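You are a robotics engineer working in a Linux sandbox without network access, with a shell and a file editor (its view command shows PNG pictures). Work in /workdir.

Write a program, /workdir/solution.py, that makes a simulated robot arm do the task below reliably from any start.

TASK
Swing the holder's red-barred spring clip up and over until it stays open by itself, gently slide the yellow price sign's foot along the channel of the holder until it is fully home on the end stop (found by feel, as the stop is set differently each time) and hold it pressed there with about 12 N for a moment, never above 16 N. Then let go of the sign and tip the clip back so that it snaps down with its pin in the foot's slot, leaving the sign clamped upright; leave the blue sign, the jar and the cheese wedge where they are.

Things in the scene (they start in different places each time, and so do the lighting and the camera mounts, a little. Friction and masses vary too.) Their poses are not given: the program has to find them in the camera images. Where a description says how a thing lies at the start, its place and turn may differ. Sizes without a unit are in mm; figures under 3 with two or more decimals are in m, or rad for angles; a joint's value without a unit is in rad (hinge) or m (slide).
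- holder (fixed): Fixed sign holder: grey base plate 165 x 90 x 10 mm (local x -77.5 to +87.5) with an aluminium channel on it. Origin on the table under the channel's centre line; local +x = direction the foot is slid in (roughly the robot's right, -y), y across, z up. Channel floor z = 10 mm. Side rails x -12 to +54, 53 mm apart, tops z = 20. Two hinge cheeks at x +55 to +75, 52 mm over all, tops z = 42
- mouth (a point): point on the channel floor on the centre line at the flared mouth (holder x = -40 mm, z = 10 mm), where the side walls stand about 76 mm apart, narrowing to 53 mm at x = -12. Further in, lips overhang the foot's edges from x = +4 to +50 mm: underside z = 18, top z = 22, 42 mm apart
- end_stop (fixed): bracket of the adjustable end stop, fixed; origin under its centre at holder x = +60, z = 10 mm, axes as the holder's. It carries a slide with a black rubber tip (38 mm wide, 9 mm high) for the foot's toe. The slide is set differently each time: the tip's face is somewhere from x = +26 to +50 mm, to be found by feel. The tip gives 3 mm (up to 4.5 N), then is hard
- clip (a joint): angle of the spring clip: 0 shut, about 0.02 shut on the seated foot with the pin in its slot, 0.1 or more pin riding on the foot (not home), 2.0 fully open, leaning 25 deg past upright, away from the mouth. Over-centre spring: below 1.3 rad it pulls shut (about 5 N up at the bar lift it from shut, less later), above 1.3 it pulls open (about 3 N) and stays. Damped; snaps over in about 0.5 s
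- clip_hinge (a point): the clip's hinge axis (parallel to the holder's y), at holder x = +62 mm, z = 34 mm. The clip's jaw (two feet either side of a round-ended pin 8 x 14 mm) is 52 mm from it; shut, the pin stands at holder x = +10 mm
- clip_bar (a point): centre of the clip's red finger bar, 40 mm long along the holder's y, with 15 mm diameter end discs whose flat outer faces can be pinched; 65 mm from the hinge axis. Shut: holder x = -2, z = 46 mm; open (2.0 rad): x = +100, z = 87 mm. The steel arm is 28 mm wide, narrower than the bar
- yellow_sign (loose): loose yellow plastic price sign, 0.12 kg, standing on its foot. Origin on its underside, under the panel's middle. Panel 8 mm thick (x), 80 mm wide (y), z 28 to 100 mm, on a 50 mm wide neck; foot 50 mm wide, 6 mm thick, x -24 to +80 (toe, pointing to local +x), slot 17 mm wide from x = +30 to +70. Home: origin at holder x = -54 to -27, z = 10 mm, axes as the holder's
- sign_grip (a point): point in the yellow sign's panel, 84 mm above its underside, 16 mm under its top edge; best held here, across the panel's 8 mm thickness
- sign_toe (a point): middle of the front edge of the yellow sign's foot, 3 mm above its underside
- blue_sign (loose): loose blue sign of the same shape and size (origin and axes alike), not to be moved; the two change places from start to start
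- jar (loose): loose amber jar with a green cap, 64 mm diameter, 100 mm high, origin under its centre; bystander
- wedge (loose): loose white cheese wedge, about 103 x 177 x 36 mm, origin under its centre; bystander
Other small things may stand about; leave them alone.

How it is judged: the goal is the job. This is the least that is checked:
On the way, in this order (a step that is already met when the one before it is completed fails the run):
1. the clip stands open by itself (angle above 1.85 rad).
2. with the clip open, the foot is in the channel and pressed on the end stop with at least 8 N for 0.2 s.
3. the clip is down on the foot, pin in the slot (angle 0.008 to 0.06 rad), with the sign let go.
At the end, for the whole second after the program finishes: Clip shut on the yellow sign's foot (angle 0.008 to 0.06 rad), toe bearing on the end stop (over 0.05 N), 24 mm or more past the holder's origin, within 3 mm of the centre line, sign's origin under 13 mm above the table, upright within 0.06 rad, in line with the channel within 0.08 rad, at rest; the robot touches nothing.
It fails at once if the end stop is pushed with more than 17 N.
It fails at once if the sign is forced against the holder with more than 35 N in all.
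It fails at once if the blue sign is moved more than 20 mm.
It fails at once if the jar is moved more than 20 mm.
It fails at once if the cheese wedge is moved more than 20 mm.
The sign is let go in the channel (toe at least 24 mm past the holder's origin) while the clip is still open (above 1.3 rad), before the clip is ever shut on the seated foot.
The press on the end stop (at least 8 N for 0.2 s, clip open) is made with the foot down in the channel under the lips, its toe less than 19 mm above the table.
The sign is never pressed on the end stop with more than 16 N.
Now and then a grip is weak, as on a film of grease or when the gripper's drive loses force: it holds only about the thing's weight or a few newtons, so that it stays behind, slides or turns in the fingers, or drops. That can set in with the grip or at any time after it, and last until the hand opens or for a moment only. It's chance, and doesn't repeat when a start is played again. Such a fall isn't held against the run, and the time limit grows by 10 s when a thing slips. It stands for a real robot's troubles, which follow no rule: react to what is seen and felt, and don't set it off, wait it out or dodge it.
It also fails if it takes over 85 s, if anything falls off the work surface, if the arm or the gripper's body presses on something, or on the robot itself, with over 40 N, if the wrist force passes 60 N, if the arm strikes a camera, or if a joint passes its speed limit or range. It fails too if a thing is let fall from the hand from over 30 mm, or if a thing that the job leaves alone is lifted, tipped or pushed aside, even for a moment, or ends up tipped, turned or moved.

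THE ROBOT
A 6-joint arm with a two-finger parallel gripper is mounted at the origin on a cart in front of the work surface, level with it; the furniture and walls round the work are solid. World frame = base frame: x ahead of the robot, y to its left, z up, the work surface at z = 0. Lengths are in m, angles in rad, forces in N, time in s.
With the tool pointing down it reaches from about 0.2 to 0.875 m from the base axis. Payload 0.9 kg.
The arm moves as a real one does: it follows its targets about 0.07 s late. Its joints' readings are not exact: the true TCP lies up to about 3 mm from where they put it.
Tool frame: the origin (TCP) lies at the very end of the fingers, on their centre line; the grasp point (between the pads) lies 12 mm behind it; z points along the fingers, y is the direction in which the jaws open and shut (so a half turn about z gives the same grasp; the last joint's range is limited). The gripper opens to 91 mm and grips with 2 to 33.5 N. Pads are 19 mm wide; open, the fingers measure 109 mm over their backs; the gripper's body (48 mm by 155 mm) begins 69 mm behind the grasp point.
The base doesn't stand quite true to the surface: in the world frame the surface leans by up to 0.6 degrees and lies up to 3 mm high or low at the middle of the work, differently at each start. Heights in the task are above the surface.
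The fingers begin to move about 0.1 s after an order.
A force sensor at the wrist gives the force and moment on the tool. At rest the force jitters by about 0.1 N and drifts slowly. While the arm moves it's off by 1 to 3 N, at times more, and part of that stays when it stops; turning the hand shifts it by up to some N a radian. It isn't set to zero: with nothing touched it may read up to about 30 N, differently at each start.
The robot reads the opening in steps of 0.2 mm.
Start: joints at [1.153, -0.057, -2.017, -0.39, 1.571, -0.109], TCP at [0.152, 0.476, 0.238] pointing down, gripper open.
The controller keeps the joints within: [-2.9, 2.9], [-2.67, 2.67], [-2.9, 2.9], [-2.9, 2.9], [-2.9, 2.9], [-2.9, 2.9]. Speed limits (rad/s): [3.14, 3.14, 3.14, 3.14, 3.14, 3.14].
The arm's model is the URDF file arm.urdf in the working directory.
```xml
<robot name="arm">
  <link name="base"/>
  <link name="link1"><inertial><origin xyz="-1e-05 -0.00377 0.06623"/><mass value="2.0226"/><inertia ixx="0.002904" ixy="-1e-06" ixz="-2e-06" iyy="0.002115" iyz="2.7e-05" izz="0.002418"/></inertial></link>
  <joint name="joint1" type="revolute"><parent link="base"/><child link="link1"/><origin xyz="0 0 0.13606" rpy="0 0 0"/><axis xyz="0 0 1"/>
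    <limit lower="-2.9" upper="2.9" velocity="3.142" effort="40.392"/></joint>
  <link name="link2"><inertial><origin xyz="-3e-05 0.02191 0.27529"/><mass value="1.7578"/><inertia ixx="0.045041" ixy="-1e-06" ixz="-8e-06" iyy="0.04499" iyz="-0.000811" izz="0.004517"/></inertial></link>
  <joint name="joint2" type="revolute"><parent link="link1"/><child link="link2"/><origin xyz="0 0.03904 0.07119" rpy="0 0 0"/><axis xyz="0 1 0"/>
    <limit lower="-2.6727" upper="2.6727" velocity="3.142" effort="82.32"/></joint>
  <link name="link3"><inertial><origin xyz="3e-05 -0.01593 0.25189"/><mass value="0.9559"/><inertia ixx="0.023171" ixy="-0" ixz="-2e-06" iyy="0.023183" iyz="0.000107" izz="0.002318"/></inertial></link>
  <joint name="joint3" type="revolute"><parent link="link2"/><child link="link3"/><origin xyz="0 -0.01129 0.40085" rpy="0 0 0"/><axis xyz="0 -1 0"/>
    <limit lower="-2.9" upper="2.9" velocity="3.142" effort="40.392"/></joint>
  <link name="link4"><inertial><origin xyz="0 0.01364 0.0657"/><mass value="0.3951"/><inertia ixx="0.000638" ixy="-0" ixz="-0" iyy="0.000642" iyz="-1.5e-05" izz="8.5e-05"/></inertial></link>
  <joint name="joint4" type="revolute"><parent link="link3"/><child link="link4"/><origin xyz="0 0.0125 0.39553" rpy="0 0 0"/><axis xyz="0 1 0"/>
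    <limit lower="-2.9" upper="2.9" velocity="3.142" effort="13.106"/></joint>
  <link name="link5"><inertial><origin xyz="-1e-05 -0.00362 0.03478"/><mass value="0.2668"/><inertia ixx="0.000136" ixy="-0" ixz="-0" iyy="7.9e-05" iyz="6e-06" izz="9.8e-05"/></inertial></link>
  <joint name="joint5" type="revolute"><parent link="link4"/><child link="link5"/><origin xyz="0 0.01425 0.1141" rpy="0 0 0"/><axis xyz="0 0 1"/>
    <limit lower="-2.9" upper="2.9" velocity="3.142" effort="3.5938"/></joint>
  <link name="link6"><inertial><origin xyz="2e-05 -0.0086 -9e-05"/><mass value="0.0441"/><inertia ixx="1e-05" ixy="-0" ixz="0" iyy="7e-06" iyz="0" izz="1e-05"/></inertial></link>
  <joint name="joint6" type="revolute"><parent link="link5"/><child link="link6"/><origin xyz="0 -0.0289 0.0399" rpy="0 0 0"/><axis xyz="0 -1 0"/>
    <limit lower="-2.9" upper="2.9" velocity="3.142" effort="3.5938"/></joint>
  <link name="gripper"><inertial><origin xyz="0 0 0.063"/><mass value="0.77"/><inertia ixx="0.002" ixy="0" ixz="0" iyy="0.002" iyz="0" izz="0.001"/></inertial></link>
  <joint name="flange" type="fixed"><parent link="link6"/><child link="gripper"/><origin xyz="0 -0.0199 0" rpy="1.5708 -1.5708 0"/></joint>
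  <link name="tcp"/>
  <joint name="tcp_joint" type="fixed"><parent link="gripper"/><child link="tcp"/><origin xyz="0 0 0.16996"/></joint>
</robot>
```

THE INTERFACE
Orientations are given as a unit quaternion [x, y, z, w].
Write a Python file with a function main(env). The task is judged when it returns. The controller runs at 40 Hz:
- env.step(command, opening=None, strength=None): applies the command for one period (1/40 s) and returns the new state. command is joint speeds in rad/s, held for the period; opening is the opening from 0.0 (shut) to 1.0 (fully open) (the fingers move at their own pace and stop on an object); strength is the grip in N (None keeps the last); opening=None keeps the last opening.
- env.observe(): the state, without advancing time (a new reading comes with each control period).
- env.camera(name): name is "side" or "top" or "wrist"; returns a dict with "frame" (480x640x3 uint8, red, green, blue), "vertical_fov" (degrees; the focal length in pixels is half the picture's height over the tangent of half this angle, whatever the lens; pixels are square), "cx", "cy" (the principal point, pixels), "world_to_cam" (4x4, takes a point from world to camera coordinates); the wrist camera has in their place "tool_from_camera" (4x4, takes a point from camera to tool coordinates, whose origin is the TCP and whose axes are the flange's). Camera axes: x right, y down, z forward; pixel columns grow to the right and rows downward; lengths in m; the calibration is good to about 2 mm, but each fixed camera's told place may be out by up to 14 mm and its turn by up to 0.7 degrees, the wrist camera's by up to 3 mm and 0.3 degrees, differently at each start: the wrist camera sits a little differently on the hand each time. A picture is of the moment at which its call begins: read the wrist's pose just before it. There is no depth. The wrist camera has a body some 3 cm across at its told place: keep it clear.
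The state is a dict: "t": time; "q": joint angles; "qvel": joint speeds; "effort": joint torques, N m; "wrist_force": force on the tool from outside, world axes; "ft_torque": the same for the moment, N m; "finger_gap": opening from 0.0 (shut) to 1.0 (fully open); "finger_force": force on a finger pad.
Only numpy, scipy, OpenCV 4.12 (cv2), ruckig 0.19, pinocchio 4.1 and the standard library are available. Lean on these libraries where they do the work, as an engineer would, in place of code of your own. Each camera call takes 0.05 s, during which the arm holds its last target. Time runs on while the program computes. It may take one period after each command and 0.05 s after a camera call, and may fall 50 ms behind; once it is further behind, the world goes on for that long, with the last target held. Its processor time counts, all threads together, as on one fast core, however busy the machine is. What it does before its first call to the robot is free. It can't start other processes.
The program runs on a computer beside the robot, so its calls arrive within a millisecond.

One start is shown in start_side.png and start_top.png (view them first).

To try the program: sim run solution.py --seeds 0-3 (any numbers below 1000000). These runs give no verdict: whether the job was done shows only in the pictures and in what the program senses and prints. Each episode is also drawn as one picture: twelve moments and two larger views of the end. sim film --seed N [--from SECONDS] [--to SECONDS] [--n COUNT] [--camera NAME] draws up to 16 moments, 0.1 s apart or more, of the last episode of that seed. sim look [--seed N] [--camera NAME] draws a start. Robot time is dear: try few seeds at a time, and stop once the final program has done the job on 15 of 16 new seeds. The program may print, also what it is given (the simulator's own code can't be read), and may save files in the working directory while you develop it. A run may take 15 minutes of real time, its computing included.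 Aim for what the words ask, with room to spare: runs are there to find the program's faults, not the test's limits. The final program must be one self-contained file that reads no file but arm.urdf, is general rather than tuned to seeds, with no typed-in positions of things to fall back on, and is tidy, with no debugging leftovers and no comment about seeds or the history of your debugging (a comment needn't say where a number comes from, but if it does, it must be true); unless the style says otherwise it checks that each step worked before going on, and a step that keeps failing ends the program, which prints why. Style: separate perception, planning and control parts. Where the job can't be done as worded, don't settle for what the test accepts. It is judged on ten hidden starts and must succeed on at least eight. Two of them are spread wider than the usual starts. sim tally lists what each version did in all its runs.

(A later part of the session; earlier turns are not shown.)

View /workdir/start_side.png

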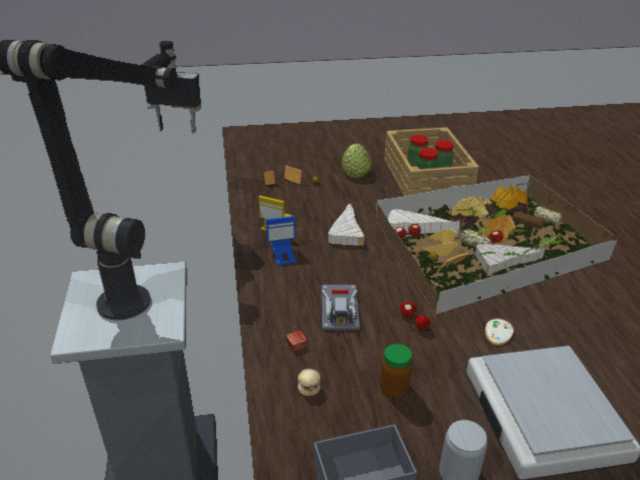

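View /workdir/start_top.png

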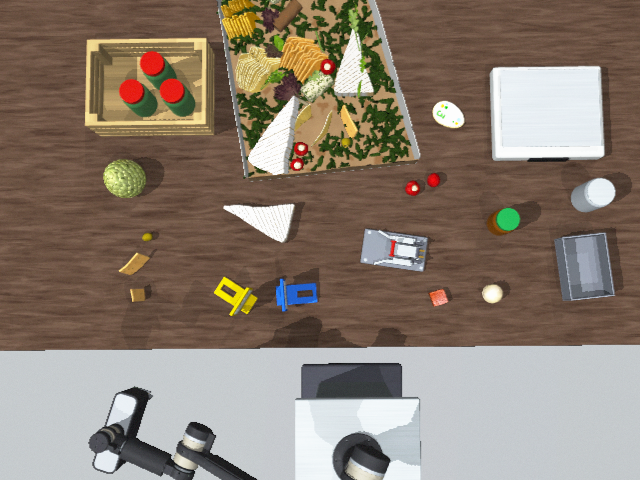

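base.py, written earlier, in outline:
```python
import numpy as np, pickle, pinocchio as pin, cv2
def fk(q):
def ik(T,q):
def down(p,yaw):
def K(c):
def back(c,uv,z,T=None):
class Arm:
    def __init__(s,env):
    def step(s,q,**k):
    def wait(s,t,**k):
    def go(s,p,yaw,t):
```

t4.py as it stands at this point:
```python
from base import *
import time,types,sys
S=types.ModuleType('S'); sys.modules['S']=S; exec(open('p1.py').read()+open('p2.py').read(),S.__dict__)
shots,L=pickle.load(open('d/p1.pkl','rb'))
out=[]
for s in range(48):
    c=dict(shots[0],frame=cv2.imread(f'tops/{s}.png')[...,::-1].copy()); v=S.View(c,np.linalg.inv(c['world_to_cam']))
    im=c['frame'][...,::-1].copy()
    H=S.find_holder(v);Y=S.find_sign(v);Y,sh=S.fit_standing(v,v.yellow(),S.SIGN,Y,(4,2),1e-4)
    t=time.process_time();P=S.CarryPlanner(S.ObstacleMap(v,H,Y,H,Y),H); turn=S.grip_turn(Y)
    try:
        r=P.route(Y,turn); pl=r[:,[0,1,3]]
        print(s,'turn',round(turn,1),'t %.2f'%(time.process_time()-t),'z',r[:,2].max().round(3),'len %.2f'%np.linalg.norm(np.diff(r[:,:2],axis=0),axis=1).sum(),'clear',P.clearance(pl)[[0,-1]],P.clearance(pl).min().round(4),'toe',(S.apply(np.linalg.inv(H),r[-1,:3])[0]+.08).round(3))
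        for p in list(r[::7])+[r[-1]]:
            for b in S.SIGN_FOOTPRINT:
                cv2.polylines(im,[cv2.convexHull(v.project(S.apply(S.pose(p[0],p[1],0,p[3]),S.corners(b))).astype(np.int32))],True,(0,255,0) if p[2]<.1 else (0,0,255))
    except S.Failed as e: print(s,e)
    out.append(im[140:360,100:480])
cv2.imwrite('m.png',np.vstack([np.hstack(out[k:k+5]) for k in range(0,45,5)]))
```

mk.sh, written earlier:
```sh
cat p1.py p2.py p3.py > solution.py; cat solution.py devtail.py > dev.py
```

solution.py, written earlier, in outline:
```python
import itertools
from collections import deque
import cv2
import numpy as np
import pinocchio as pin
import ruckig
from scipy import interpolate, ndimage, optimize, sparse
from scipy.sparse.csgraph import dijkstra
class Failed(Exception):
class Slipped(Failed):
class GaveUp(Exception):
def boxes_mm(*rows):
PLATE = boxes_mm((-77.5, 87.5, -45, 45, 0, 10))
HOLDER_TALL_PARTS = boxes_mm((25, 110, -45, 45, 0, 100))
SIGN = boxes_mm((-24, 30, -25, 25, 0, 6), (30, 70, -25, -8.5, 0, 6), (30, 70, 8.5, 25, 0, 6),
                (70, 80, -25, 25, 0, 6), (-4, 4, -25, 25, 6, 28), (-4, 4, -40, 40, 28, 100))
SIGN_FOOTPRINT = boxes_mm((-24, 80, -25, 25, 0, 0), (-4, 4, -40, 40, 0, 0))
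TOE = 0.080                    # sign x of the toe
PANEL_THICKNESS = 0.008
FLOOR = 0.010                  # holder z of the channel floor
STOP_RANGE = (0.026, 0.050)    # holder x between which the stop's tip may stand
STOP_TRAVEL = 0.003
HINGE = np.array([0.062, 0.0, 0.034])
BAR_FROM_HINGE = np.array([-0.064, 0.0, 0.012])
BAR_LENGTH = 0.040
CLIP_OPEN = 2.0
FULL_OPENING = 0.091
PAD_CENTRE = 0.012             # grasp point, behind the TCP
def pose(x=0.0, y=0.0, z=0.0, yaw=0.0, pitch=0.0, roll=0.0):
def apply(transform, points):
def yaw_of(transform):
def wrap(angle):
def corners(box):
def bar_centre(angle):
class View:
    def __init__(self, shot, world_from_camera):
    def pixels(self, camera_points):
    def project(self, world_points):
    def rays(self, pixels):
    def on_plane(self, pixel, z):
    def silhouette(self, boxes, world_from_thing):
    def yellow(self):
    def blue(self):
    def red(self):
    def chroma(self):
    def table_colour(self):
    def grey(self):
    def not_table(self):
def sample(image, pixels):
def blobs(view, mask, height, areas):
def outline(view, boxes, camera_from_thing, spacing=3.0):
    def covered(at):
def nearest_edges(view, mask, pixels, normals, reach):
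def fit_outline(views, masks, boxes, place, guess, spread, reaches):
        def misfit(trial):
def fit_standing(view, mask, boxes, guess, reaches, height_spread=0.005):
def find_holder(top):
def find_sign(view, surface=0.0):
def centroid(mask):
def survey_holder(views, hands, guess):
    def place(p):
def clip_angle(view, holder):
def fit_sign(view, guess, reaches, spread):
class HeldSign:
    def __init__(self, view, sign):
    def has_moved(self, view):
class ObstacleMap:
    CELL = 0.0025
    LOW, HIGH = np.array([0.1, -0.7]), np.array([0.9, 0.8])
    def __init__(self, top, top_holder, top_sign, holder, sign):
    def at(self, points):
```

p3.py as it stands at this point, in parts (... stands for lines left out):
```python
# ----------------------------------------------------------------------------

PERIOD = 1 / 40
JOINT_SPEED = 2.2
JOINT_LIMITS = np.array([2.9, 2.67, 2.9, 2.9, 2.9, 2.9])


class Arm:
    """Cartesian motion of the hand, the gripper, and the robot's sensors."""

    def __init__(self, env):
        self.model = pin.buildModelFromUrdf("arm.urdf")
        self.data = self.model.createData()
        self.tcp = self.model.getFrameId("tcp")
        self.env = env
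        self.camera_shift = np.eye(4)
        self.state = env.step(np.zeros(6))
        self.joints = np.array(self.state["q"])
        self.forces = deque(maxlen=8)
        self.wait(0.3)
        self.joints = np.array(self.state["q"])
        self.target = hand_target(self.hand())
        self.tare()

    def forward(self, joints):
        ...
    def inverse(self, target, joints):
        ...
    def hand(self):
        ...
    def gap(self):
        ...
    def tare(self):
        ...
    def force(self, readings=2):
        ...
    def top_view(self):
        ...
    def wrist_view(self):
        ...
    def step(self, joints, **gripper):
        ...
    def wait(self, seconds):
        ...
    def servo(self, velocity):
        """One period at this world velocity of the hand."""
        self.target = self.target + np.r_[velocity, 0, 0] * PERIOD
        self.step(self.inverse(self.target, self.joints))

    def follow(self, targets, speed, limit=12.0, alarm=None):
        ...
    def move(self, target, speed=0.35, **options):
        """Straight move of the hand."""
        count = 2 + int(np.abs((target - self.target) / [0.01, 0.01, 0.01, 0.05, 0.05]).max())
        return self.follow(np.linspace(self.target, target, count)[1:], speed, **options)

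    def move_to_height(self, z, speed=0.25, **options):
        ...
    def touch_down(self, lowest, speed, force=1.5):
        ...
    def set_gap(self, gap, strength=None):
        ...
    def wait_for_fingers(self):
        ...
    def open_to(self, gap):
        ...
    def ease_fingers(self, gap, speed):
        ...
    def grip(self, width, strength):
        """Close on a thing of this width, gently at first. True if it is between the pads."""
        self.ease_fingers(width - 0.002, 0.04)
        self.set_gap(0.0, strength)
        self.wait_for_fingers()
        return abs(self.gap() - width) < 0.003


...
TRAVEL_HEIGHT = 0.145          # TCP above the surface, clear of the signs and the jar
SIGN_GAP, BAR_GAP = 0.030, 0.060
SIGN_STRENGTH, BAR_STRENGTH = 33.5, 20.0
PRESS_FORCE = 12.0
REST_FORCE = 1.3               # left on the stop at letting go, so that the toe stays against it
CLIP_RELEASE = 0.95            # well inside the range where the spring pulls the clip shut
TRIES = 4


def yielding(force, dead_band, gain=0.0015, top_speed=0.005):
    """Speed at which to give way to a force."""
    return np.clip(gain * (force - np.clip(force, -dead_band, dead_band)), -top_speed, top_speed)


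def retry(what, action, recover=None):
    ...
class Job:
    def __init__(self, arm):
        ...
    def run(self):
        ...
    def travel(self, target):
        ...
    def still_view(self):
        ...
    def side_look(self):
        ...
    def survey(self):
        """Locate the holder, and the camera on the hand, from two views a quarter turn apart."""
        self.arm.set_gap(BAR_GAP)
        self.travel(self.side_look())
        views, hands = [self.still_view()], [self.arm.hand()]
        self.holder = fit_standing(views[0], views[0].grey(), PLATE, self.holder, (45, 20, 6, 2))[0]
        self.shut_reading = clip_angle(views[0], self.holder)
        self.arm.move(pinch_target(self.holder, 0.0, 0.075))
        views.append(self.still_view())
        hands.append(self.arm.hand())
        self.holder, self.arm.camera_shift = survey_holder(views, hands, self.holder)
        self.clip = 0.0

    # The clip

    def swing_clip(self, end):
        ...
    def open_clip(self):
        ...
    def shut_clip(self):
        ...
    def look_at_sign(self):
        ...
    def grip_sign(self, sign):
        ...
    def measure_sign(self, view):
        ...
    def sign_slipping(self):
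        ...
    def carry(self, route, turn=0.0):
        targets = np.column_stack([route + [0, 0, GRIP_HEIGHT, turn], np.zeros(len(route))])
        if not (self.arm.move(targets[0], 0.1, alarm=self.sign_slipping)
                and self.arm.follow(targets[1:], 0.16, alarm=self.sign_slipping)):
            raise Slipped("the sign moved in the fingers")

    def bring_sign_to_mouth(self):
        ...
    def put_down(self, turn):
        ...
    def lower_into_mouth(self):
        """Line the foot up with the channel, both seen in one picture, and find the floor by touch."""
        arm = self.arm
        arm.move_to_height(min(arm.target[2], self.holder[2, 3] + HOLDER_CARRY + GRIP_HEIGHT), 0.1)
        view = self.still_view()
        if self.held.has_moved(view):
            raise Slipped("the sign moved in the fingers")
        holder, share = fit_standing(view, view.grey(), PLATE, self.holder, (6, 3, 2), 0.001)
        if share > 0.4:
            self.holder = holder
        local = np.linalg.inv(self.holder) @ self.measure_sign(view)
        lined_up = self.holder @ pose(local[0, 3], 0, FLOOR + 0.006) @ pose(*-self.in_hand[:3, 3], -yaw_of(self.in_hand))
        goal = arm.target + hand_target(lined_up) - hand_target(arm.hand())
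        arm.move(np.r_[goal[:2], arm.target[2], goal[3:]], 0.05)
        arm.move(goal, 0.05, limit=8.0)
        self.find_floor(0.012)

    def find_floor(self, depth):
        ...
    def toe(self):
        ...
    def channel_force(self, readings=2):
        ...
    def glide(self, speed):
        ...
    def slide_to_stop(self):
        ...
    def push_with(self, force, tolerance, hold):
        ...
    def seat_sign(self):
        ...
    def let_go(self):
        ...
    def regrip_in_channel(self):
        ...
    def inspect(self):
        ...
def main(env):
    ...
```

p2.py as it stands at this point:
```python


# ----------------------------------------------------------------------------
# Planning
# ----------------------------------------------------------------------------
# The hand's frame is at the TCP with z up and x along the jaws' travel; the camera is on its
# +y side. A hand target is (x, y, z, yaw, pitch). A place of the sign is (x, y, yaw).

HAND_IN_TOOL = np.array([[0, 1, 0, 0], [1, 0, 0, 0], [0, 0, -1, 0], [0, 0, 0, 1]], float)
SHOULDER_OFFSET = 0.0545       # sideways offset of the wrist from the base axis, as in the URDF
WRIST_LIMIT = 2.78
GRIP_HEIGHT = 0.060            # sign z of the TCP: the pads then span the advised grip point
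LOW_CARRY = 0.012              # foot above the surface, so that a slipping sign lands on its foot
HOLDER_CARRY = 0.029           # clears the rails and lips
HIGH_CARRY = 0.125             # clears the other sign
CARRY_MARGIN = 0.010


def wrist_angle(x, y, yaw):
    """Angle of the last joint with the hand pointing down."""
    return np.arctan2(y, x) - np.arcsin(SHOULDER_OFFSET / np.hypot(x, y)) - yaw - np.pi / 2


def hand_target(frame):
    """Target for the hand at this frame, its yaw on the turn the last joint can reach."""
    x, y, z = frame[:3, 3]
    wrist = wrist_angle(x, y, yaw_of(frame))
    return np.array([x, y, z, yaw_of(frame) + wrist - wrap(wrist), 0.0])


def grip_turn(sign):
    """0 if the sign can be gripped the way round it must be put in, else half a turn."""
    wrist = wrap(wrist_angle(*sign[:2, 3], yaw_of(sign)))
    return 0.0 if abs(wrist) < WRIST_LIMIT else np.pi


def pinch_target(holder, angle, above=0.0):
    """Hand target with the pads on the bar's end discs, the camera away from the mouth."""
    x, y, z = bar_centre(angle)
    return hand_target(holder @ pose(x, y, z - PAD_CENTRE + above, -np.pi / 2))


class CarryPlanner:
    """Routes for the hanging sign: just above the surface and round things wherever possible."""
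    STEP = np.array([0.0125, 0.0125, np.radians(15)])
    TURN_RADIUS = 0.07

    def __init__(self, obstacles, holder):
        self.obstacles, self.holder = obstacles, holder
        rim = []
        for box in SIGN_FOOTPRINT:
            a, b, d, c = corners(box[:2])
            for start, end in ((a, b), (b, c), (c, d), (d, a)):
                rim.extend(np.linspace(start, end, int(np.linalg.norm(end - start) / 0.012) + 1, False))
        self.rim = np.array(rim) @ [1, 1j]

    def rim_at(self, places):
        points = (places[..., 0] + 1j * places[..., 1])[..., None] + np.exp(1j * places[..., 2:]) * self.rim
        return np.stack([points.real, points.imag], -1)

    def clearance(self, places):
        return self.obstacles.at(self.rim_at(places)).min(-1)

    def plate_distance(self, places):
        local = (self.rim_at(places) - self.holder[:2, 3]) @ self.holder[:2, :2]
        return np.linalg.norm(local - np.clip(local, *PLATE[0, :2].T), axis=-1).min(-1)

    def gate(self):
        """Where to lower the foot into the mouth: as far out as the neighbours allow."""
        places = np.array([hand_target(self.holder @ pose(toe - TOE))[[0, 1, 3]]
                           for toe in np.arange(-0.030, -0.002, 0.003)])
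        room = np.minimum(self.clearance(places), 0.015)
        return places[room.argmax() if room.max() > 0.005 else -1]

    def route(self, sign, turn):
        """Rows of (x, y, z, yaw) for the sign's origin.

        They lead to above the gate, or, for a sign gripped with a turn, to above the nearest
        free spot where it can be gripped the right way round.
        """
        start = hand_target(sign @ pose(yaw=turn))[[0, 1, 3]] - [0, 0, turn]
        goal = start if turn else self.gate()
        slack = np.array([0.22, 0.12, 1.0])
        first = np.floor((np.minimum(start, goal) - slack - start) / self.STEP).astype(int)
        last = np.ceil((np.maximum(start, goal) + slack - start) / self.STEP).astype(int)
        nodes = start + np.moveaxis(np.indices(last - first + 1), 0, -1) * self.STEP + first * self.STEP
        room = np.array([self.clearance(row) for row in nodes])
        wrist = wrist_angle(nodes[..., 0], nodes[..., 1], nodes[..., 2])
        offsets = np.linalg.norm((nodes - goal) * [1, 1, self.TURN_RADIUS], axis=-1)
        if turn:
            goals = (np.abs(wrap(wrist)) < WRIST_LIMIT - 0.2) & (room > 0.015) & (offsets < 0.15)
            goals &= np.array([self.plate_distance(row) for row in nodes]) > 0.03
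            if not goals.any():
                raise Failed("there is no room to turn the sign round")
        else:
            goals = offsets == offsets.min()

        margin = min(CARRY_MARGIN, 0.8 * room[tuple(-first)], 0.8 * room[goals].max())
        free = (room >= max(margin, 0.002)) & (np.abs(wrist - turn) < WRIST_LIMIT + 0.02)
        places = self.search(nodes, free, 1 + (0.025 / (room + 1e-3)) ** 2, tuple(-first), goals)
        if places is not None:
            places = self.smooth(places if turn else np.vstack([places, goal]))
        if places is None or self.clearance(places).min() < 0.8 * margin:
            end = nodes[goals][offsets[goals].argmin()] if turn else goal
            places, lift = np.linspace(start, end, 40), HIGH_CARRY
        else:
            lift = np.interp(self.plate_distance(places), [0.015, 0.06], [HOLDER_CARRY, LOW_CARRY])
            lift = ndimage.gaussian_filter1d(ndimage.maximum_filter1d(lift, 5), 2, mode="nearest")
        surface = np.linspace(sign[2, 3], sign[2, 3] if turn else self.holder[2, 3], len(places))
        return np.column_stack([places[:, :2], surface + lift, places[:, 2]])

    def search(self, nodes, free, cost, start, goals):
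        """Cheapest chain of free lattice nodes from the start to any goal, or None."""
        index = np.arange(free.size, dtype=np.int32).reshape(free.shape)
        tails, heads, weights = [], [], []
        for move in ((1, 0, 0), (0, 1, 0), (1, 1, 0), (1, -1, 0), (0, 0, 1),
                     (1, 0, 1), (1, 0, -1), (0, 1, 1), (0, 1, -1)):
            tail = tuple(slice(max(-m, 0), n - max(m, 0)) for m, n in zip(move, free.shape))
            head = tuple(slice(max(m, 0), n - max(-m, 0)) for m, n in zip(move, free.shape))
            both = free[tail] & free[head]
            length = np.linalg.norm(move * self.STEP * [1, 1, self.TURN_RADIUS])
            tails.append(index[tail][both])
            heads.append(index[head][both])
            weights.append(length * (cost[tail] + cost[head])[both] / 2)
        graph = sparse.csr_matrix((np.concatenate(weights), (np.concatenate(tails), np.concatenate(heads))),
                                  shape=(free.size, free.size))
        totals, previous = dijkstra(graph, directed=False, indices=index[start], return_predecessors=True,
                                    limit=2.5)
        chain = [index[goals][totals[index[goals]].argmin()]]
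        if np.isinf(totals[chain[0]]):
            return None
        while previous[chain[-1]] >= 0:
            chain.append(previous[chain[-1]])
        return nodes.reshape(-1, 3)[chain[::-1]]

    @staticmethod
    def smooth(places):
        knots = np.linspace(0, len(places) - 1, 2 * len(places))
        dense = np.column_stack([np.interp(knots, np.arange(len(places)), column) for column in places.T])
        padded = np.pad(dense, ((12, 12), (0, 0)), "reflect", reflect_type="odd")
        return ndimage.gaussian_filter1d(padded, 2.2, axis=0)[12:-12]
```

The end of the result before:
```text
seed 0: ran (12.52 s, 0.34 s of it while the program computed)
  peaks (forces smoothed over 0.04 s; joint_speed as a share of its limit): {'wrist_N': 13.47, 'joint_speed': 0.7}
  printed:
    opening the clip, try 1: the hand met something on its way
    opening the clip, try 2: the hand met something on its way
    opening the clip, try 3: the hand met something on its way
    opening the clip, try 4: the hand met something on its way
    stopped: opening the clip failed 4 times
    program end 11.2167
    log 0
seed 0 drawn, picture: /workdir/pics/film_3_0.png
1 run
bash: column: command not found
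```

```bash
cd /workdir; cat > lg.py <<'E'
import sys,pickle,numpy as np,cv2
import solution as S
from base import fk
np.set_printoptions(precision=2,suppress=True,linewidth=200,floatmode='fixed',sign=' ')
def load(n): return pickle.load(open(f'd/r{n}.pkl','rb'))
if __name__=='__main__':
    shots,L,H,ih,cs=load(sys.argv[1]); Hi=np.linalg.inv(H)
    if len(sys.argv)==2:
        print(H[:3,3]*1000,S.yaw_of(H),ih[:3,3]*1000,cs[:3,3]*1000); w=None
        for l in L:
            k='/'.join(l['who'].split('/')[:3])
            if k!=w: w=k; print('%.2f'%l['t'],w)
    else:
        a,b,st=float(sys.argv[2]),float(sys.argv[3]),int(sys.argv[4])
        LL=[l for l in L if a<=l['t']<=b]; f0=np.mean([l['wrist_force'] for l in LL[:3]],0); m0=np.mean([l['ft_torque'] for l in LL[:3]],0)
        for l in LL[::st]:
            T=Hi@fk(l['q'])@S.HAND_IN_TOOL
            print('%.2f'%l['t'],T[:3,3]*1000,'pitch %5.1f'%(-T[2,0]*1000),'F',Hi[:3,:3]@(l['wrist_force']-f0),'M',Hi[:3,:3]@(l['ft_torque']-m0),'gap %.1f ff %.1f e5 %.2f'%(l['finger_gap']*91,l['finger_force'],l['effort'][4]),l['who'].split('/')[-1])
E
python3 lg.py 0; python3 lg.py 0 5 11.3 3; python3 t4.py | awk '{print $1,$3,$5,$7,$9,$11,$12,$13,$14}' | paste - - -
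```

View /workdir/pics/film_3_0.png

```text
[ 587.55 -126.77    3.18] -1.858594707948332 [ 0.00  0.00  0.00] [-0.69  2.94  0.00]
0.03 
0.60 survey
0.62 survey/travel
2.85 survey/still_view
3.21 survey
4.36 survey/still_view
4.74 open_clip/swing_clip
5.02 [   0.09    1.49  112.09] pitch   8.7 F [-0.03  0.05 -0.01] M [ 0.01 -0.00  0.01] gap 60.1 ff 0.0 e5 -0.07 swing_clip
5.09 [   0.08    1.75  111.94] pitch   8.5 F [-0.15 -0.14  0.06] M [-0.02 -0.01  0.00] gap 60.1 ff 0.0 e5 -0.07 swing_clip
5.17 [   0.05    1.88  110.82] pitch   7.7 F [ 0.67 -0.36 -0.08] M [-0.03 -0.02  0.00] gap 60.1 ff 0.0 e5 -0.06 swing_clip
5.24 [ -0.06   3.10 108.46] pitch  10.4 F [ 0.27  0.49  0.90] M [ 0.01  0.01 -0.00] gap 60.1 ff 0.0 e5 -0.06 swing_clip
5.32 [ -0.20   3.50 102.48] pitch  11.1 F [-0.17  0.40 -0.25] M [-0.01 -0.01 -0.00] gap 60.1 ff 0.0 e5 -0.06 swing_clip
5.39 [-0.35  3.21 92.99] pitch   9.9 F [-0.65 -0.49 -0.23] M [ 0.01  0.00  0.01] gap 60.1 ff 0.0 e5 -0.06 swing_clip
5.47 [-0.40  2.90 81.77] pitch   8.6 F [ 0.08 -0.54  0.35] M [-0.02 -0.00  0.00] gap 60.1 ff 0.0 e5 -0.05 swing_clip
5.54 [-0.42  2.74 70.27] pitch   7.9 F [-0.36 -0.17  0.94] M [-0.01 -0.02  0.01] gap 60.1 ff 0.0 e5 -0.05 swing_clip
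5.62 [-0.45  2.63 59.12] pitch   7.4 F [-0.44 -0.54  0.23] M [-0.01 -0.00 -0.01] gap 60.1 ff 0.0 e5 -0.06 swing_clip
5.69 [-0.46  2.40 49.31] pitch   6.5 F [-0.31  0.22  0.69] M [-0.02 -0.01 -0.01] gap 60.1 ff 0.0 e5 -0.06 swing_clip
5.77 [-0.47  2.25 42.21] pitch   6.2 F [ 0.05  0.39 -0.09] M [-0.03  0.02  0.01] gap 60.1 ff 0.0 e5 -0.06 swing_clip
5.84 [-0.50  2.22 38.21] pitch   6.3 F [-0.05  0.39 -0.41] M [-0.01  0.00 -0.01] gap 60.1 ff 0.0 e5 -0.06 swing_clip
5.92 [-0.55  2.35 36.92] pitch   7.0 F [-0.03  0.28  0.15] M [ 0.01 -0.01 -0.02] gap 60.1 ff 0.0 e5 -0.05 swing_clip
5.99 [-0.59  2.57 36.97] pitch   7.9 F [-0.34  0.19  0.28] M [-0.01 -0.02  0.01] gap 60.1 ff 0.0 e5 -0.06 swing_clip
6.07 [-0.61  2.59 36.98] pitch   7.9 F [-0.22  0.07  0.32] M [-0.02 -0.02  0.01] gap 59.7 ff 0.0 e5 -0.05 swing_clip
6.14 [-0.64  2.56 36.97] pitch   7.9 F [-0.19  0.03  0.20] M [-0.02  0.01  0.01] gap 57.4 ff 0.0 e5 -0.06 swing_clip
6.22 [-0.63  2.56 36.96] pitch   7.9 F [-0.05  0.09  0.19] M [-0.02 -0.01 -0.00] gap 54.6 ff 0.0 e5 -0.05 swing_clip
6.29 [-0.62  2.50 36.92] pitch   7.7 F [-0.04  0.03  0.13] M [-0.00 -0.03  0.01] gap 51.8 ff 0.0 e5 -0.05 swing_clip
6.37 [-0.64  2.46 36.88] pitch   7.7 F [-0.18  0.05  0.13] M [-0.01 -0.01  0.01] gap 49.0 ff 0.0 e5 -0.06 swing_clip
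6.44 [-0.64  2.40 36.83] pitch   7.6 F [-0.26  0.01  0.11] M [-0.01 -0.02  0.01] gap 46.0 ff 0.0 e5 -0.06 swing_clip
6.52 [-0.67  2.41 36.84] pitch   7.6 F [-0.17  0.04  0.15] M [-0.02 -0.00 -0.00] gap 43.2 ff 0.0 e5 -0.05 swing_clip
6.59 [-0.70  1.78 36.54] pitch   6.3 F [-0.25 -9.26  8.87] M [-1.84  0.02 -0.05] gap 40.4 ff 4.4 e5 -0.06 swing_clip
6.67 [-0.69  1.49 36.50] pitch   5.9 F [-0.32 -8.27  9.11] M [-1.82 -0.00 -0.01] gap 39.9 ff 20.0 e5 -0.06 swing_clip
6.74 [-0.72  1.51 36.52] pitch   5.9 F [-0.42 -8.30  9.10] M [-1.81  0.01 -0.01] gap 39.9 ff 20.0 e5 -0.06 swing_clip
6.82 [-0.68  1.48 36.49] pitch   5.8 F [-0.41 -8.23  9.01] M [-1.79  0.02 -0.02] gap 39.9 ff 20.0 e5 -0.05 swing_clip
6.89 [-0.68  1.47 36.53] pitch   5.8 F [-0.30 -7.33  8.08] M [-1.64  0.01 -0.01] gap 39.9 ff 20.0 e5 -0.05 swing_clip
6.97 [-0.69  1.35 36.68] pitch   5.3 F [-0.07 -2.09  2.24] M [-0.58  0.00  0.01] gap 39.9 ff 20.0 e5 -0.05 swing_clip
7.04 [-0.65  1.16 37.13] pitch   4.0 F [-0.47  7.25 -6.90] M [ 1.29  0.14  0.09] gap 39.9 ff 20.0 e5 -0.13 swing_clip
7.12 [-0.13  1.11 39.45] pitch   2.7 F [-1.11  8.53 -8.63] M [ 1.55  0.27  0.02] gap 39.9 ff 20.0 e5 -0.25 swing_clip
7.19 [  0.86   1.08  43.35] pitch   2.2 F [-1.31  8.89 -8.68] M [ 1.54  0.34 -0.02] gap 39.7 ff 20.0 e5 -0.30 swing_clip
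7.27 [  2.45   1.09  47.93] pitch   2.1 F [-1.67  7.69 -8.52] M [ 1.37  0.41 -0.03] gap 39.7 ff 20.0 e5 -0.38 swing_clip
7.34 [  3.35   1.11  50.19] pitch   2.5 F [-0.50  8.10 -8.13] M [ 1.32  0.28 -0.04] gap 39.7 ff 20.0 e5 -0.38 swing_clip
7.42 [  4.18   1.20  51.64] pitch   3.6 F [-0.01 -0.34  0.39] M [ 0.01 -0.02  0.01] gap 45.8 ff 0.0 e5 -0.05 swing_clip
7.49 [  4.08   1.27  52.44] pitch   4.4 F [-0.22  0.02  0.28] M [-0.00 -0.02  0.01] gap 55.5 ff 0.0 e5 0.05 swing_clip
7.57 [  2.93   1.56  53.04] pitch   5.4 F [-0.37  0.10 -0.10] M [-0.01  0.01  0.01] gap 59.0 ff 0.0 e5 0.05 swing_clip
7.64 [  1.31   1.87  53.52] pitch   6.3 F [-0.08  0.04 -0.05] M [-0.01 -0.02 -0.01] gap 59.7 ff 0.0 e5 0.03 swing_clip
7.72 [-0.31  2.00 53.80] pitch   6.8 F [-0.34 -0.00 -0.08] M [ 0.00 -0.02 -0.01] gap 59.9 ff 0.0 e5 -0.01 swing_clip
7.79 [-1.55  1.96 53.84] pitch   6.9 F [-0.60  0.09  0.04] M [-0.00  0.02  0.01] gap 60.1 ff 0.0 e5 -0.08 swing_clip
7.87 [-1.50  2.63 53.58] pitch   9.5 F [-0.59  0.17  0.99] M [-0.01  0.02 -0.01] gap 60.1 ff 0.0 e5 -0.06 swing_clip
7.94 [-1.41  3.48 50.76] pitch  11.3 F [-0.28 -0.27  0.77] M [-0.01 -0.02 -0.01] gap 60.1 ff 0.0 e5 -0.06 swing_clip
8.02 [-1.38  3.74 46.07] pitch  11.4 F [ 0.23 -0.00  0.16] M [-0.01 -0.01  0.02] gap 60.1 ff 0.0 e5 -0.07 swing_clip
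8.09 [-1.36  3.13 41.02] pitch   9.4 F [-0.47 -0.22  0.26] M [-0.02 -0.02 -0.00] gap 60.1 ff 0.0 e5 -0.06 swing_clip
8.17 [-1.35  2.63 38.00] pitch   8.0 F [ 0.01 -0.41 -0.01] M [-0.01 -0.02  0.00] gap 60.1 ff 0.0 e5 -0.06 swing_clip
8.24 [-1.34  2.57 37.20] pitch   7.9 F [-0.03 -0.10  0.37] M [-0.01 -0.00 -0.01] gap 60.1 ff 0.0 e5 -0.06 swing_clip
8.32 [-1.25  2.66 37.19] pitch   8.2 F [-0.03 -0.12  0.45] M [-0.03 -0.00  0.01] gap 60.1 ff 0.0 e5 -0.07 swing_clip
8.39 [-1.09  2.64 37.17] pitch   8.2 F [ 0.10 -0.12  0.52] M [-0.01 -0.00 -0.01] gap 59.0 ff 0.0 e5 -0.06 swing_clip
8.47 [-0.95  2.57 37.12] pitch   8.1 F [ 0.04 -0.20  0.43] M [-0.00 -0.03 -0.00] gap 56.6 ff 0.0 e5 -0.06 swing_clip
8.54 [-0.85  2.51 37.04] pitch   7.9 F [-0.15  0.03  0.38] M [-0.00  0.01  0.01] gap 53.7 ff 0.0 e5 -0.06 swing_clip
8.62 [-0.76  2.45 36.94] pitch   7.7 F [ 0.15 -0.01  0.27] M [-0.02 -0.01 -0.00] gap 50.9 ff 0.0 e5 -0.06 swing_clip
8.69 [-0.68  2.40 36.86] pitch   7.5 F [-0.05 -0.11  0.33] M [-0.00  0.01  0.00] gap 48.0 ff 0.0 e5 -0.07 swing_clip
8.77 [-0.65  2.40 36.86] pitch   7.6 F [-0.11  0.04  0.24] M [-0.00 -0.00 -0.01] gap 45.1 ff 0.0 e5 -0.06 swing_clip
8.84 [-0.61  2.39 36.83] pitch   7.5 F [-0.11 -0.05  0.32] M [-0.00 -0.03 -0.00] gap 42.3 ff 0.0 e5 -0.06 swing_clip
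8.92 [-0.68  1.53 36.44] pitch   5.8 F [ -0.30 -10.12  11.56] M [-2.09 -0.00 -0.00] gap 39.9 ff 20.0 e5 -0.06 swing_clip
8.99 [-0.63  1.54 36.49] pitch   5.9 F [-0.28 -9.03 10.21] M [-1.96  0.01 -0.01] gap 39.9 ff 20.0 e5 -0.06 swing_clip
9.07 [-0.66  1.51 36.47] pitch   5.8 F [-0.17 -9.05 10.05] M [-1.95  0.01 -0.02] gap 39.9 ff 20.0 e5 -0.06 swing_clip
9.14 [-0.66  1.52 36.49] pitch   5.9 F [-0.28 -9.00 10.11] M [-1.95 -0.00 -0.02] gap 39.9 ff 20.0 e5 -0.05 swing_clip
9.22 [-0.65  1.48 36.57] pitch   5.7 F [ 0.03 -6.99  7.59] M [-1.55  0.01 -0.01] gap 39.9 ff 20.0 e5 -0.05 swing_clip
9.29 [-0.64  1.32 36.78] pitch   5.0 F [-0.69  0.71 -0.14] M [-0.09  0.11 -0.01] gap 39.9 ff 20.0 e5 -0.09 swing_clip
9.37 [-0.48  1.16 37.63] pitch   3.4 F [-1.32  8.03 -8.24] M [ 1.45  0.32  0.10] gap 39.9 ff 20.0 e5 -0.31 swing_clip
9.44 [  0.09   1.12  40.11] pitch   2.5 F [-1.64  6.87 -7.28] M [ 1.21  0.44  0.01] gap 39.9 ff 20.0 e5 -0.42 swing_clip
9.52 [  0.55   0.95  41.04] pitch   2.0 F [-0.57 -0.46 -0.65] M [-0.02  0.02  0.00] gap 40.9 ff 0.0 e5 -0.11 swing_clip
9.59 [  1.76   1.27  42.37] pitch   3.7 F [-0.04  0.26  0.52] M [-0.01  0.01  0.00] gap 49.0 ff 0.0 e5 -0.02 swing_clip
9.67 [  1.80   1.41  43.05] pitch   4.5 F [ 0.35 -0.03  0.43] M [-0.03 -0.04 -0.01] gap 57.3 ff 0.0 e5 0.05 swing_clip
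9.74 [  0.92   1.69  43.44] pitch   5.4 F [ 0.06  0.12  0.11] M [ 0.00 -0.00 -0.01] gap 59.4 ff 0.0 e5 0.05 swing_clip
9.82 [  0.09   2.22  43.49] pitch   7.8 F [-0.10  0.27  0.54] M [ 0.02 -0.00  0.00] gap 59.9 ff 0.0 e5 0.01 swing_clip
9.89 [-0.87  2.73 41.72] pitch   9.4 F [-0.04 -0.51  0.26] M [ 0.00 -0.00 -0.00] gap 59.9 ff 0.0 e5 -0.03 swing_clip
9.97 [-0.94  3.05 39.50] pitch   9.7 F [ 0.08 -0.65 -0.28] M [-0.01 -0.02 -0.01] gap 60.1 ff 0.0 e5 -0.06 swing_clip
10.04 [-0.91  3.20 38.31] pitch   9.6 F [-0.26 -0.32 -0.05] M [-0.00  0.00 -0.00] gap 60.1 ff 0.0 e5 -0.06 swing_clip
10.12 [-0.87  3.23 37.98] pitch   9.6 F [-0.28  0.11  0.20] M [-0.01  0.02 -0.00] gap 60.1 ff 0.0 e5 -0.06 swing_clip
10.19 [-0.84  3.09 37.74] pitch   9.3 F [-0.46 -0.08  0.36] M [-0.00 -0.01  0.01] gap 59.7 ff 0.0 e5 -0.06 swing_clip
10.27 [-0.82  2.87 37.46] pitch   8.7 F [-0.05 -0.13  0.09] M [ 0.00 -0.01  0.01] gap 57.4 ff 0.0 e5 -0.06 swing_clip
10.34 [-0.80  2.67 37.21] pitch   8.2 F [-0.02  0.04  0.18] M [-0.00 -0.01  0.01] gap 54.6 ff 0.0 e5 -0.06 swing_clip
10.42 [-0.81  2.56 37.06] pitch   7.9 F [-0.15 -0.04  0.41] M [-0.01  0.01 -0.00] gap 51.8 ff 0.0 e5 -0.06 swing_clip
10.49 [-0.78  2.49 36.97] pitch   7.8 F [-0.11  0.02  0.20] M [-0.03 -0.00 -0.01] gap 49.0 ff 0.0 e5 -0.06 swing_clip
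10.57 [-0.79  2.44 36.93] pitch   7.7 F [-0.10 -0.04  0.25] M [-0.00 -0.02 -0.01] gap 46.0 ff 0.0 e5 -0.07 swing_clip
10.64 [-0.78  2.40 36.87] pitch   7.5 F [-0.06  0.02  0.24] M [-0.01 -0.02  0.00] gap 43.2 ff 0.0 e5 -0.06 swing_clip
10.72 [-0.76  1.76 36.54] pitch   6.3 F [-0.10 -9.27  9.82] M [-1.87  0.01  0.00] gap 40.4 ff 4.5 e5 -0.05 swing_clip
10.79 [-0.79  1.52 36.51] pitch   5.9 F [-0.24 -9.28 10.21] M [-1.98 -0.01 -0.01] gap 39.9 ff 20.0 e5 -0.05 swing_clip
10.87 [-0.79  1.52 36.51] pitch   5.9 F [-0.35 -9.16 10.25] M [-1.98 -0.01 -0.03] gap 39.9 ff 20.0 e5 -0.05 swing_clip
10.94 [-0.80  1.51 36.50] pitch   5.9 F [-0.32 -9.13 10.26] M [-1.97 -0.01 -0.01] gap 39.9 ff 20.0 e5 -0.06 swing_clip
11.02 [-0.77  1.49 36.53] pitch   5.9 F [-0.28 -8.17  8.97] M [-1.80  0.02 -0.01] gap 39.9 ff 20.0 e5 -0.05 swing_clip
11.09 [-0.77  1.39 36.70] pitch   5.4 F [ 0.04 -2.76  3.17] M [-0.74 -0.01  0.01] gap 39.9 ff 20.0 e5 -0.06 swing_clip
11.17 [-0.72  1.17 37.08] pitch   4.0 F [-0.59  6.64 -7.11] M [ 1.26  0.14  0.08] gap 39.9 ff 20.0 e5 -0.12 swing_clip
0 0.0 0.25 0.029 0.51 [0.0455 0.0505] 0.0425 toe	1 0.0 0.24 0.029 0.35 [0.0215 0.0494] 0.0215 toe	2 0.0 0.19 0.029 0.62 [0.027 0.0474] 0.027 toe
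3 0.0 0.11 0.029 0.62 [0.0345 0.045 ] 0.0125	4 0.0 0.14 0.029 0.26 [0.0125 0.0525] 0.0125 toe	5 0.0 0.12 0.029 0.47 [0.0419 0.0105] 0.01 toe
6 0.0 0.10 0.029 0.20 [0.0749 0.05 ] 0.05	7 3.1 0.09 0.012 0.00 [0.0625 0.045 ] 0.045	8 0.0 0.13 0.029 0.29 [0.0505 0.0455] 0.0455 toe
9 0.0 0.17 0.029 0.25 [0.0535 0.0485] 0.0485 toe	10 0.0 0.13 0.029 0.65 [0.034 0.0495] 0.034 toe	11 3.1 0.08 0.012 0.01 [0.0345 0.04 ] 0.0345
12 0.0 0.13 0.029 0.59 [0.0285 0.05 ] 0.0285	13 0.0 0.08 0.029 0.08 [0.1229 0.05 ] 0.05	14 0.0 0.13 0.029 0.55 [0.036 0.016] 0.016 toe
15 0.0 0.10 0.029 0.36 [0.0555 0.0484] 0.0425 toe	16 0.0 0.13 0.029 0.43 [0.039 0.016] 0.016 toe	17 0.0 0.11 0.029 0.49 [0.045 0.0514] 0.035 toe
18 0.0 0.14 0.029 0.44 [0.0125 0.0509] 0.0125 toe	19 0.0 0.13 0.029 0.09 [0.0385 0.0529] 0.0385 toe	20 0.0 0.12 0.029 0.35 [0.038 0.049] 0.038 toe
21 0.0 0.12 0.029 0.60 [0.0395 0.0519] 0.03 toe	22 3.1 0.10 0.012 0.00 [0.0539 0.0505] 0.0505 toe	23 0.0 0.12 0.029 0.32 [0.04 0.0514] 0.04 toe
24 0.0 0.12 0.029 0.23 [0.0489 0.0525] 0.0489 toe	25 0.0 0.14 0.029 0.63 [0.095 0.0475] 0.0475 toe	26 3.1 0.09 0.012 0.01 [0.0395 0.035 ] 0.035
27 0.0 0.09 0.029 0.09 [0.04 0.0525] 0.035 toe	28 0.0 0.11 0.029 0.47 [0.027 0.0534] 0.027 toe	29 0.0 0.16 0.029 0.67 [0.0824 0.0475] 0.0375 toe
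30 0.0 0.12 0.029 0.47 [0.1059 0.05 ] 0.0375	31 0.0 0.11 0.029 0.22 [0.022 0.0155] 0.0155 toe	32 3.1 0.10 0.012 0.00 [0.07 0.1014] 0.07 toe
33 0.0 0.11 0.029 0.31 [0.028 0.05 ] 0.028	34 0.0 0.19 0.029 0.44 [0.04 0.0525] 0.04 toe	35 0.0 0.12 0.029 0.43 [0.031 0.0484] 0.0185 toe
36 0.0 0.11 0.029 0.39 [0.031 0.0475] 0.031 toe	37 0.0 0.14 0.125 0.49 [0.054 0.0495] 0.0 toe	38 3.1 0.11 0.012 0.00 [0.08 0.081] 0.075 toe
39 0.0 0.13 0.029 0.31 [0.0514 0.01 ] 0.008	40 0.0 0.11 0.029 0.18 [0.0405 0.0484] 0.0405 toe	41 0.0 0.10 0.029 0.25 [0.04 0.016] 0.016 toe
42 0.0 0.13 0.029 0.34 [0.0245 0.05 ] 0.024	43 0.0 0.12 0.029 0.41 [0.016 0.047] 0.016 toe	44 0.0 0.12 0.029 0.19 [0.0824 0.0489] 0.0489 toe
45 0.0 0.11 0.029 0.12 [0.032 0.0509] 0.032 toe	46 0.0 0.15 0.029 0.63 [0.0275 0.0495] 0.0275 toe	47 0.0 0.12 0.029 0.35 [0.055 0.05 ] 0.05
```

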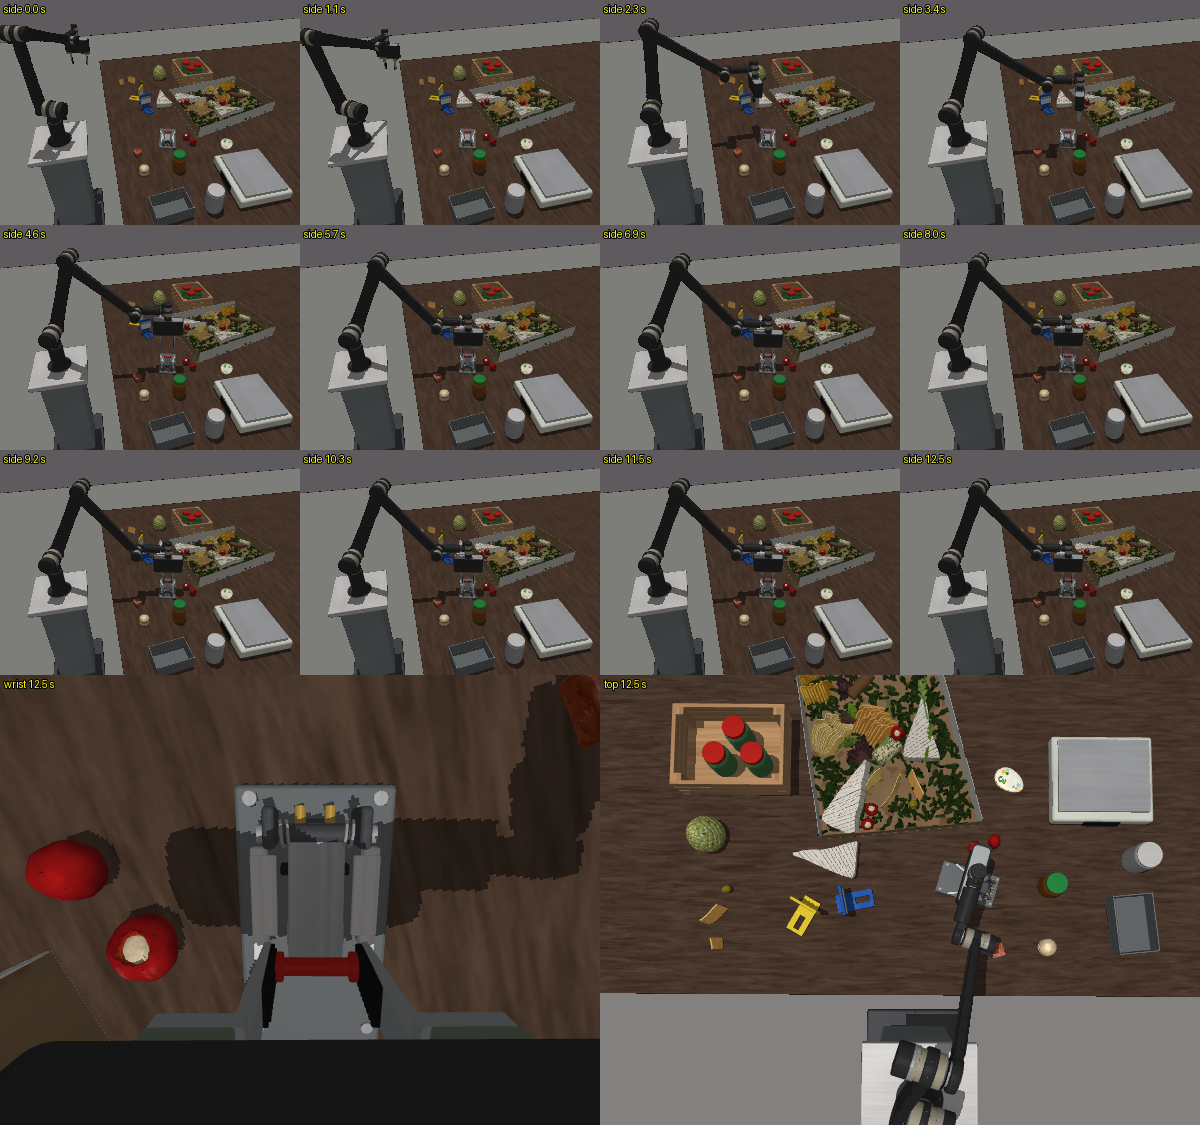

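```bash
cd /workdir; python3 -c "
from lg import *
shots,L,H,ih,cs=load(0)
nom=np.array([1.153,-0.057,-2.017,-0.39,1.571,-0.109]); qc=nom.copy()
for i,l in enumerate(L):
    qc=qc+l['cmd']/40
    if i<16 or (2.6<l['t']<3.3) or 4.2<l['t']<4.9 or 5.9<l['t']<6.6 and i%3==0: print('%.2f'%l['t'],(l['q']-qc)*1000,l['who'])
"
```

```text
0.03 [ 0.96  2.09 -2.96  3.14  2.63 -0.27] 
0.05 [ 0.97  2.10 -3.01  3.14  2.66 -0.22] 
0.07 [ 0.97  2.14 -3.02  3.20  2.62 -0.25] 
0.10 [ 0.97  2.11 -2.99  3.14  2.65 -0.21] 
0.12 [ 0.95  2.10 -2.97  3.15  2.64 -0.23] 
0.15 [ 0.98  2.10 -2.99  3.15  2.62 -0.24] 
0.17 [ 0.95  2.10 -3.00  3.17  2.62 -0.23] 
0.20 [ 0.96  2.11 -3.03  3.16  2.67 -0.23] 
0.23 [ 0.99  2.14 -2.97  3.12  2.61 -0.21] 
0.25 [ 1.01  2.09 -3.01  3.14  2.62 -0.22] 
0.28 [ 0.95  2.14 -3.01  3.15  2.61 -0.24] 
0.30 [ 0.99  2.10 -3.03  3.15  2.61 -0.21] 
0.33 [ 1.01  2.11 -3.00  3.13  2.64 -0.19] 
0.60 [ 0.97  2.12 -2.98  3.12  2.62 -0.23] survey
0.62 [ 1.02  2.16 -2.94  3.17  2.61 -0.22] survey/travel
0.65 [ 1.37  2.46 -2.57  3.37  2.72 -0.28] survey/travel
2.62 [ 10.35 -28.11 -38.25  -6.75  -5.82 -15.11] survey/travel
2.65 [  7.96 -23.96 -33.43  -6.04  -5.77 -12.90] survey/travel
2.67 [  5.60 -19.69 -28.31  -5.13  -5.84 -10.53] survey/travel
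2.70 [  3.37 -15.43 -23.08  -4.10  -5.80  -8.10] survey/travel
2.73 [  1.32 -11.53 -18.15  -3.05  -5.81  -5.77] survey/travel
2.75 [ -0.38  -8.10 -13.79  -2.04  -5.69  -3.78] survey/travel
2.77 [ -1.64  -5.31 -10.13  -1.16  -5.18  -2.24] survey/travel
2.80 [-2.41 -3.29 -7.29 -0.53 -4.56 -1.04] survey/travel
2.83 [-2.71 -2.06 -5.40 -0.07 -4.00 -0.25] survey/travel
2.85 [-2.64 -1.36 -4.23  0.19 -3.39  0.11] survey/still_view
2.88 [-2.55 -1.08 -3.50  0.31 -2.33  0.32] survey/still_view
2.90 [-2.46 -0.97 -3.06  0.43 -0.66  0.41] survey/still_view
2.92 [-2.35 -0.98 -2.74  0.43  1.36  0.40] survey/still_view
2.95 [-2.12 -0.96 -2.45  0.47  3.24  0.38] survey/still_view
2.98 [-1.79 -1.01 -2.25  0.51  2.35  0.41] survey/still_view
3.00 [-1.24 -0.94 -2.02  0.52  1.77  0.41] survey/still_view
3.02 [-0.79 -0.96 -1.88  0.56  1.55  0.41] survey/still_view
3.05 [-0.26 -0.93 -1.68  0.50  1.52  0.39] survey/still_view
3.08 [ 0.26 -0.88 -1.57  0.53  1.67  0.37] survey/still_view
3.21 [ 1.65 -0.51 -0.98  0.52  1.36  0.29] survey
3.23 [ 1.68 -0.42 -0.76  0.62  1.29 -0.74] survey
3.26 [ 1.68 -0.23 -0.35  0.89  1.10 -3.48] survey
3.28 [ 1.68  0.06  0.44  1.35  0.94 -8.23] survey
4.21 [  2.98   4.77   7.43   5.73   0.63 -39.50] survey
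4.23 [  2.95   4.27   6.00   4.80   0.65 -29.12] survey
4.26 [  2.93   3.87   4.82   3.99   0.66 -20.13] survey
4.28 [  2.92   3.55   3.94   3.27   0.63 -12.87] survey
4.31 [ 2.90  3.33  3.19  2.70  0.64 -7.58] survey
4.33 [ 2.79  3.02  2.69  2.23  0.57 -4.17] survey
4.36 [ 2.69  2.79  2.32  1.89  0.47 -2.23] survey/still_view
4.38 [ 2.47  2.53  2.06  1.61  0.39 -1.16] survey/still_view
4.41 [ 2.34  2.29  1.88  1.45  0.33 -0.57] survey/still_view
4.43 [ 2.08  2.05  1.67  1.32  0.27 -0.26] survey/still_view
4.46 [ 1.90  1.81  1.46  1.22  0.21 -0.13] survey/still_view
4.48 [ 1.67  1.58  1.29  1.14  0.17 -0.05] survey/still_view
4.51 [ 1.46  1.36  1.09  1.07  0.12 -0.04] survey/still_view
4.53 [ 1.26  1.22  0.95  1.01  0.14  0.01] survey/still_view
4.56 [ 1.07  1.00  0.78  0.94  0.09  0.01] survey/still_view
4.58 [ 0.86  0.87  0.66  0.90  0.02  0.01] survey/still_view
4.74 [ 0.06  0.21  0.02  0.72 -0.08 -0.02] open_clip/swing_clip
4.77 [-0.04  0.11 -0.10  0.66 -0.07 -0.06] open_clip/swing_clip
4.79 [-0.14 -0.23 -0.61  0.53 -0.11 -0.50] open_clip/swing_clip
4.82 [-0.33 -1.04 -1.80  0.15 -0.14 -1.46] open_clip/swing_clip
4.84 [-0.62 -2.32 -3.61 -0.43 -0.16 -2.61] open_clip/swing_clip
4.87 [-0.86 -3.71 -5.63 -1.04 -0.15 -3.49] open_clip/swing_clip
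4.89 [-1.14 -4.62 -6.84 -1.69 -0.10 -3.96] open_clip/swing_clip
5.92 [-0.32 -0.34 -0.06  1.53 -0.21 -0.15] open_clip/swing_clip
5.99 [-0.25 -0.10 -0.01  0.44 -0.18 -0.16] open_clip/swing_clip
6.07 [-0.21 -0.10 -0.01  0.35 -0.21 -0.18] open_clip/swing_clip
6.14 [-0.16 -0.11 -0.05  0.38 -0.23 -0.12] open_clip/swing_clip
6.22 [-0.18 -0.10 -0.06  0.37 -0.19 -0.17] open_clip/swing_clip
6.29 [-0.20 -0.10 -0.14  0.42 -0.22 -0.18] open_clip/swing_clip
6.37 [-0.18 -0.08 -0.24  0.35 -0.19 -0.15] open_clip/swing_clip
6.44 [-0.17 -0.08 -0.34  0.38 -0.21 -0.19] open_clip/swing_clip
6.52 [-0.13 -0.09 -0.32  0.41 -0.18 -0.20] open_clip/swing_clip
6.59 [ 0.02 -0.47 -1.37  1.03 -0.49 -0.13] open_clip/swing_clip
```

```bash
cd /workdir; python3 - <<'E'
s=open('p3.py').read()
s=s.replace('''        self.wait(0.3)
        self.joints = np.array(self.state["q"])
        self.target = hand_target(self.hand())
        self.tare()
''','''        self.wait(0.1)
        self.synchronise()
        self.tare()

    def synchronise(self):
        """Take the joints' readings as their targets. Friction makes this exact only once the
        arm has moved and settled."""
        self.joints = np.array(self.env.observe()["q"])
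        hand = self.forward(self.joints)
        self.target = np.r_[hand[:3, 3], hand_target(hand)[3], pin.rpy.matrixToRpy(hand[:3, :3])[1::-1]]
''')
s=s.replace("np.r_[velocity, 0, 0]","np.r_[velocity, 0, 0, 0]").replace("[0.01, 0.01, 0.01, 0.05, 0.05]","[0.01, 0.01, 0.01, 0.05, 0.05, 0.05]")
s=s.replace("np.zeros(len(route))]","np.zeros((len(route), 2))]")
s=s.replace('''        self.clip = 0.0

    # The clip''','''        self.clip = 0.0
        self.arm.wait(0.15)
        self.arm.synchronise()

    # The clip''')
s=s.replace('''        self.ease_fingers(width - 0.002, 0.04)
        self.set_gap(0.0, strength)
        self.wait_for_fingers()
''','''        self.ease_fingers(width + 0.004, 0.06)
        self.tare()
        self.ease_fingers(width - 0.002, 0.03)
        self.set_gap(0.0, strength)
        jaws = pose(*self.target)[:3, 0]
        for _ in range(18):
            self.servo(jaws * yielding(jaws @ self.force(), 1.0))
''')
y=s[s.index("def yielding"):s.index("def retry")]
s=s.replace(y,"").replace("class Arm:",y.replace("gain=0.0015","gain=0.0006")+"class Arm:")
s=s.replace("goal = arm.target + hand_target(lined_up) - hand_target(arm.hand())","goal = hand_target(lined_up)")
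open('p3.py','w').write(s)
s=open('p2.py').read()
s=s.replace("wrap(wrist), 0.0])","wrap(wrist), 0.0, 0.0])").replace("(x, y, z, yaw, pitch)","(x, y, z, yaw, pitch, roll)")
open('p2.py','w').write(s)
E
sh mk.sh; sim run dev.py --seeds 0; python3 lg.py 1
```

```text
seed 0: ran (49.47 s, 0.44 s of it while the program computed)
  peaks (forces smoothed over 0.04 s; joint_speed as a share of its limit): {'wrist_N': 17.93, 'joint_speed': 0.71}
  printed:
    release [0.0387 0.0002 0.0166 1.    ] [0.0378 0.0007 0.0148 1.    ] 0.5935483870967742
    final 0.030000000000000027 [ 0.0397 -0.0024  0.0102  1.    ] 0.3532110091743119
    program end 48.0833
    log 1
seed 0 drawn, picture: /workdir/pics/film_4_0.png
1 run
[ 586.57 -128.97   -1.71] -1.8563990915172426 [  0.51  -0.84 -60.21] [-0.69  2.98  0.00]
0.03 
0.28 survey
0.30 survey/travel
2.52 survey/still_view
2.83 survey
3.98 survey/still_view
4.33 survey
4.48 open_clip/swing_clip
10.51 open_clip/swing_clip/still_view
10.81 bring_sign_to_mouth/look_at_sign
10.83 bring_sign_to_mouth/look_at_sign/travel
12.46 bring_sign_to_mouth/look_at_sign/still_view
12.98 bring_sign_to_mouth
14.31 bring_sign_to_mouth/grip_sign
15.66 bring_sign_to_mouth/carry
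20.91 bring_sign_to_mouth/lower_into_mouth
20.93 bring_sign_to_mouth/lower_into_mouth/still_view
21.23 bring_sign_to_mouth/lower_into_mouth
22.33 bring_sign_to_mouth/lower_into_mouth/find_floor
23.73 seat_sign/slide_to_stop/glide
26.38 seat_sign/slide_to_stop
26.68 seat_sign/slide_to_stop/glide
29.28 seat_sign/push_with/glide
37.96 seat_sign/let_go
40.38 shut_clip/swing_clip
46.38 shut_clip/swing_clip/still_view
46.68 inspect/travel
47.81 inspect/still_view
```

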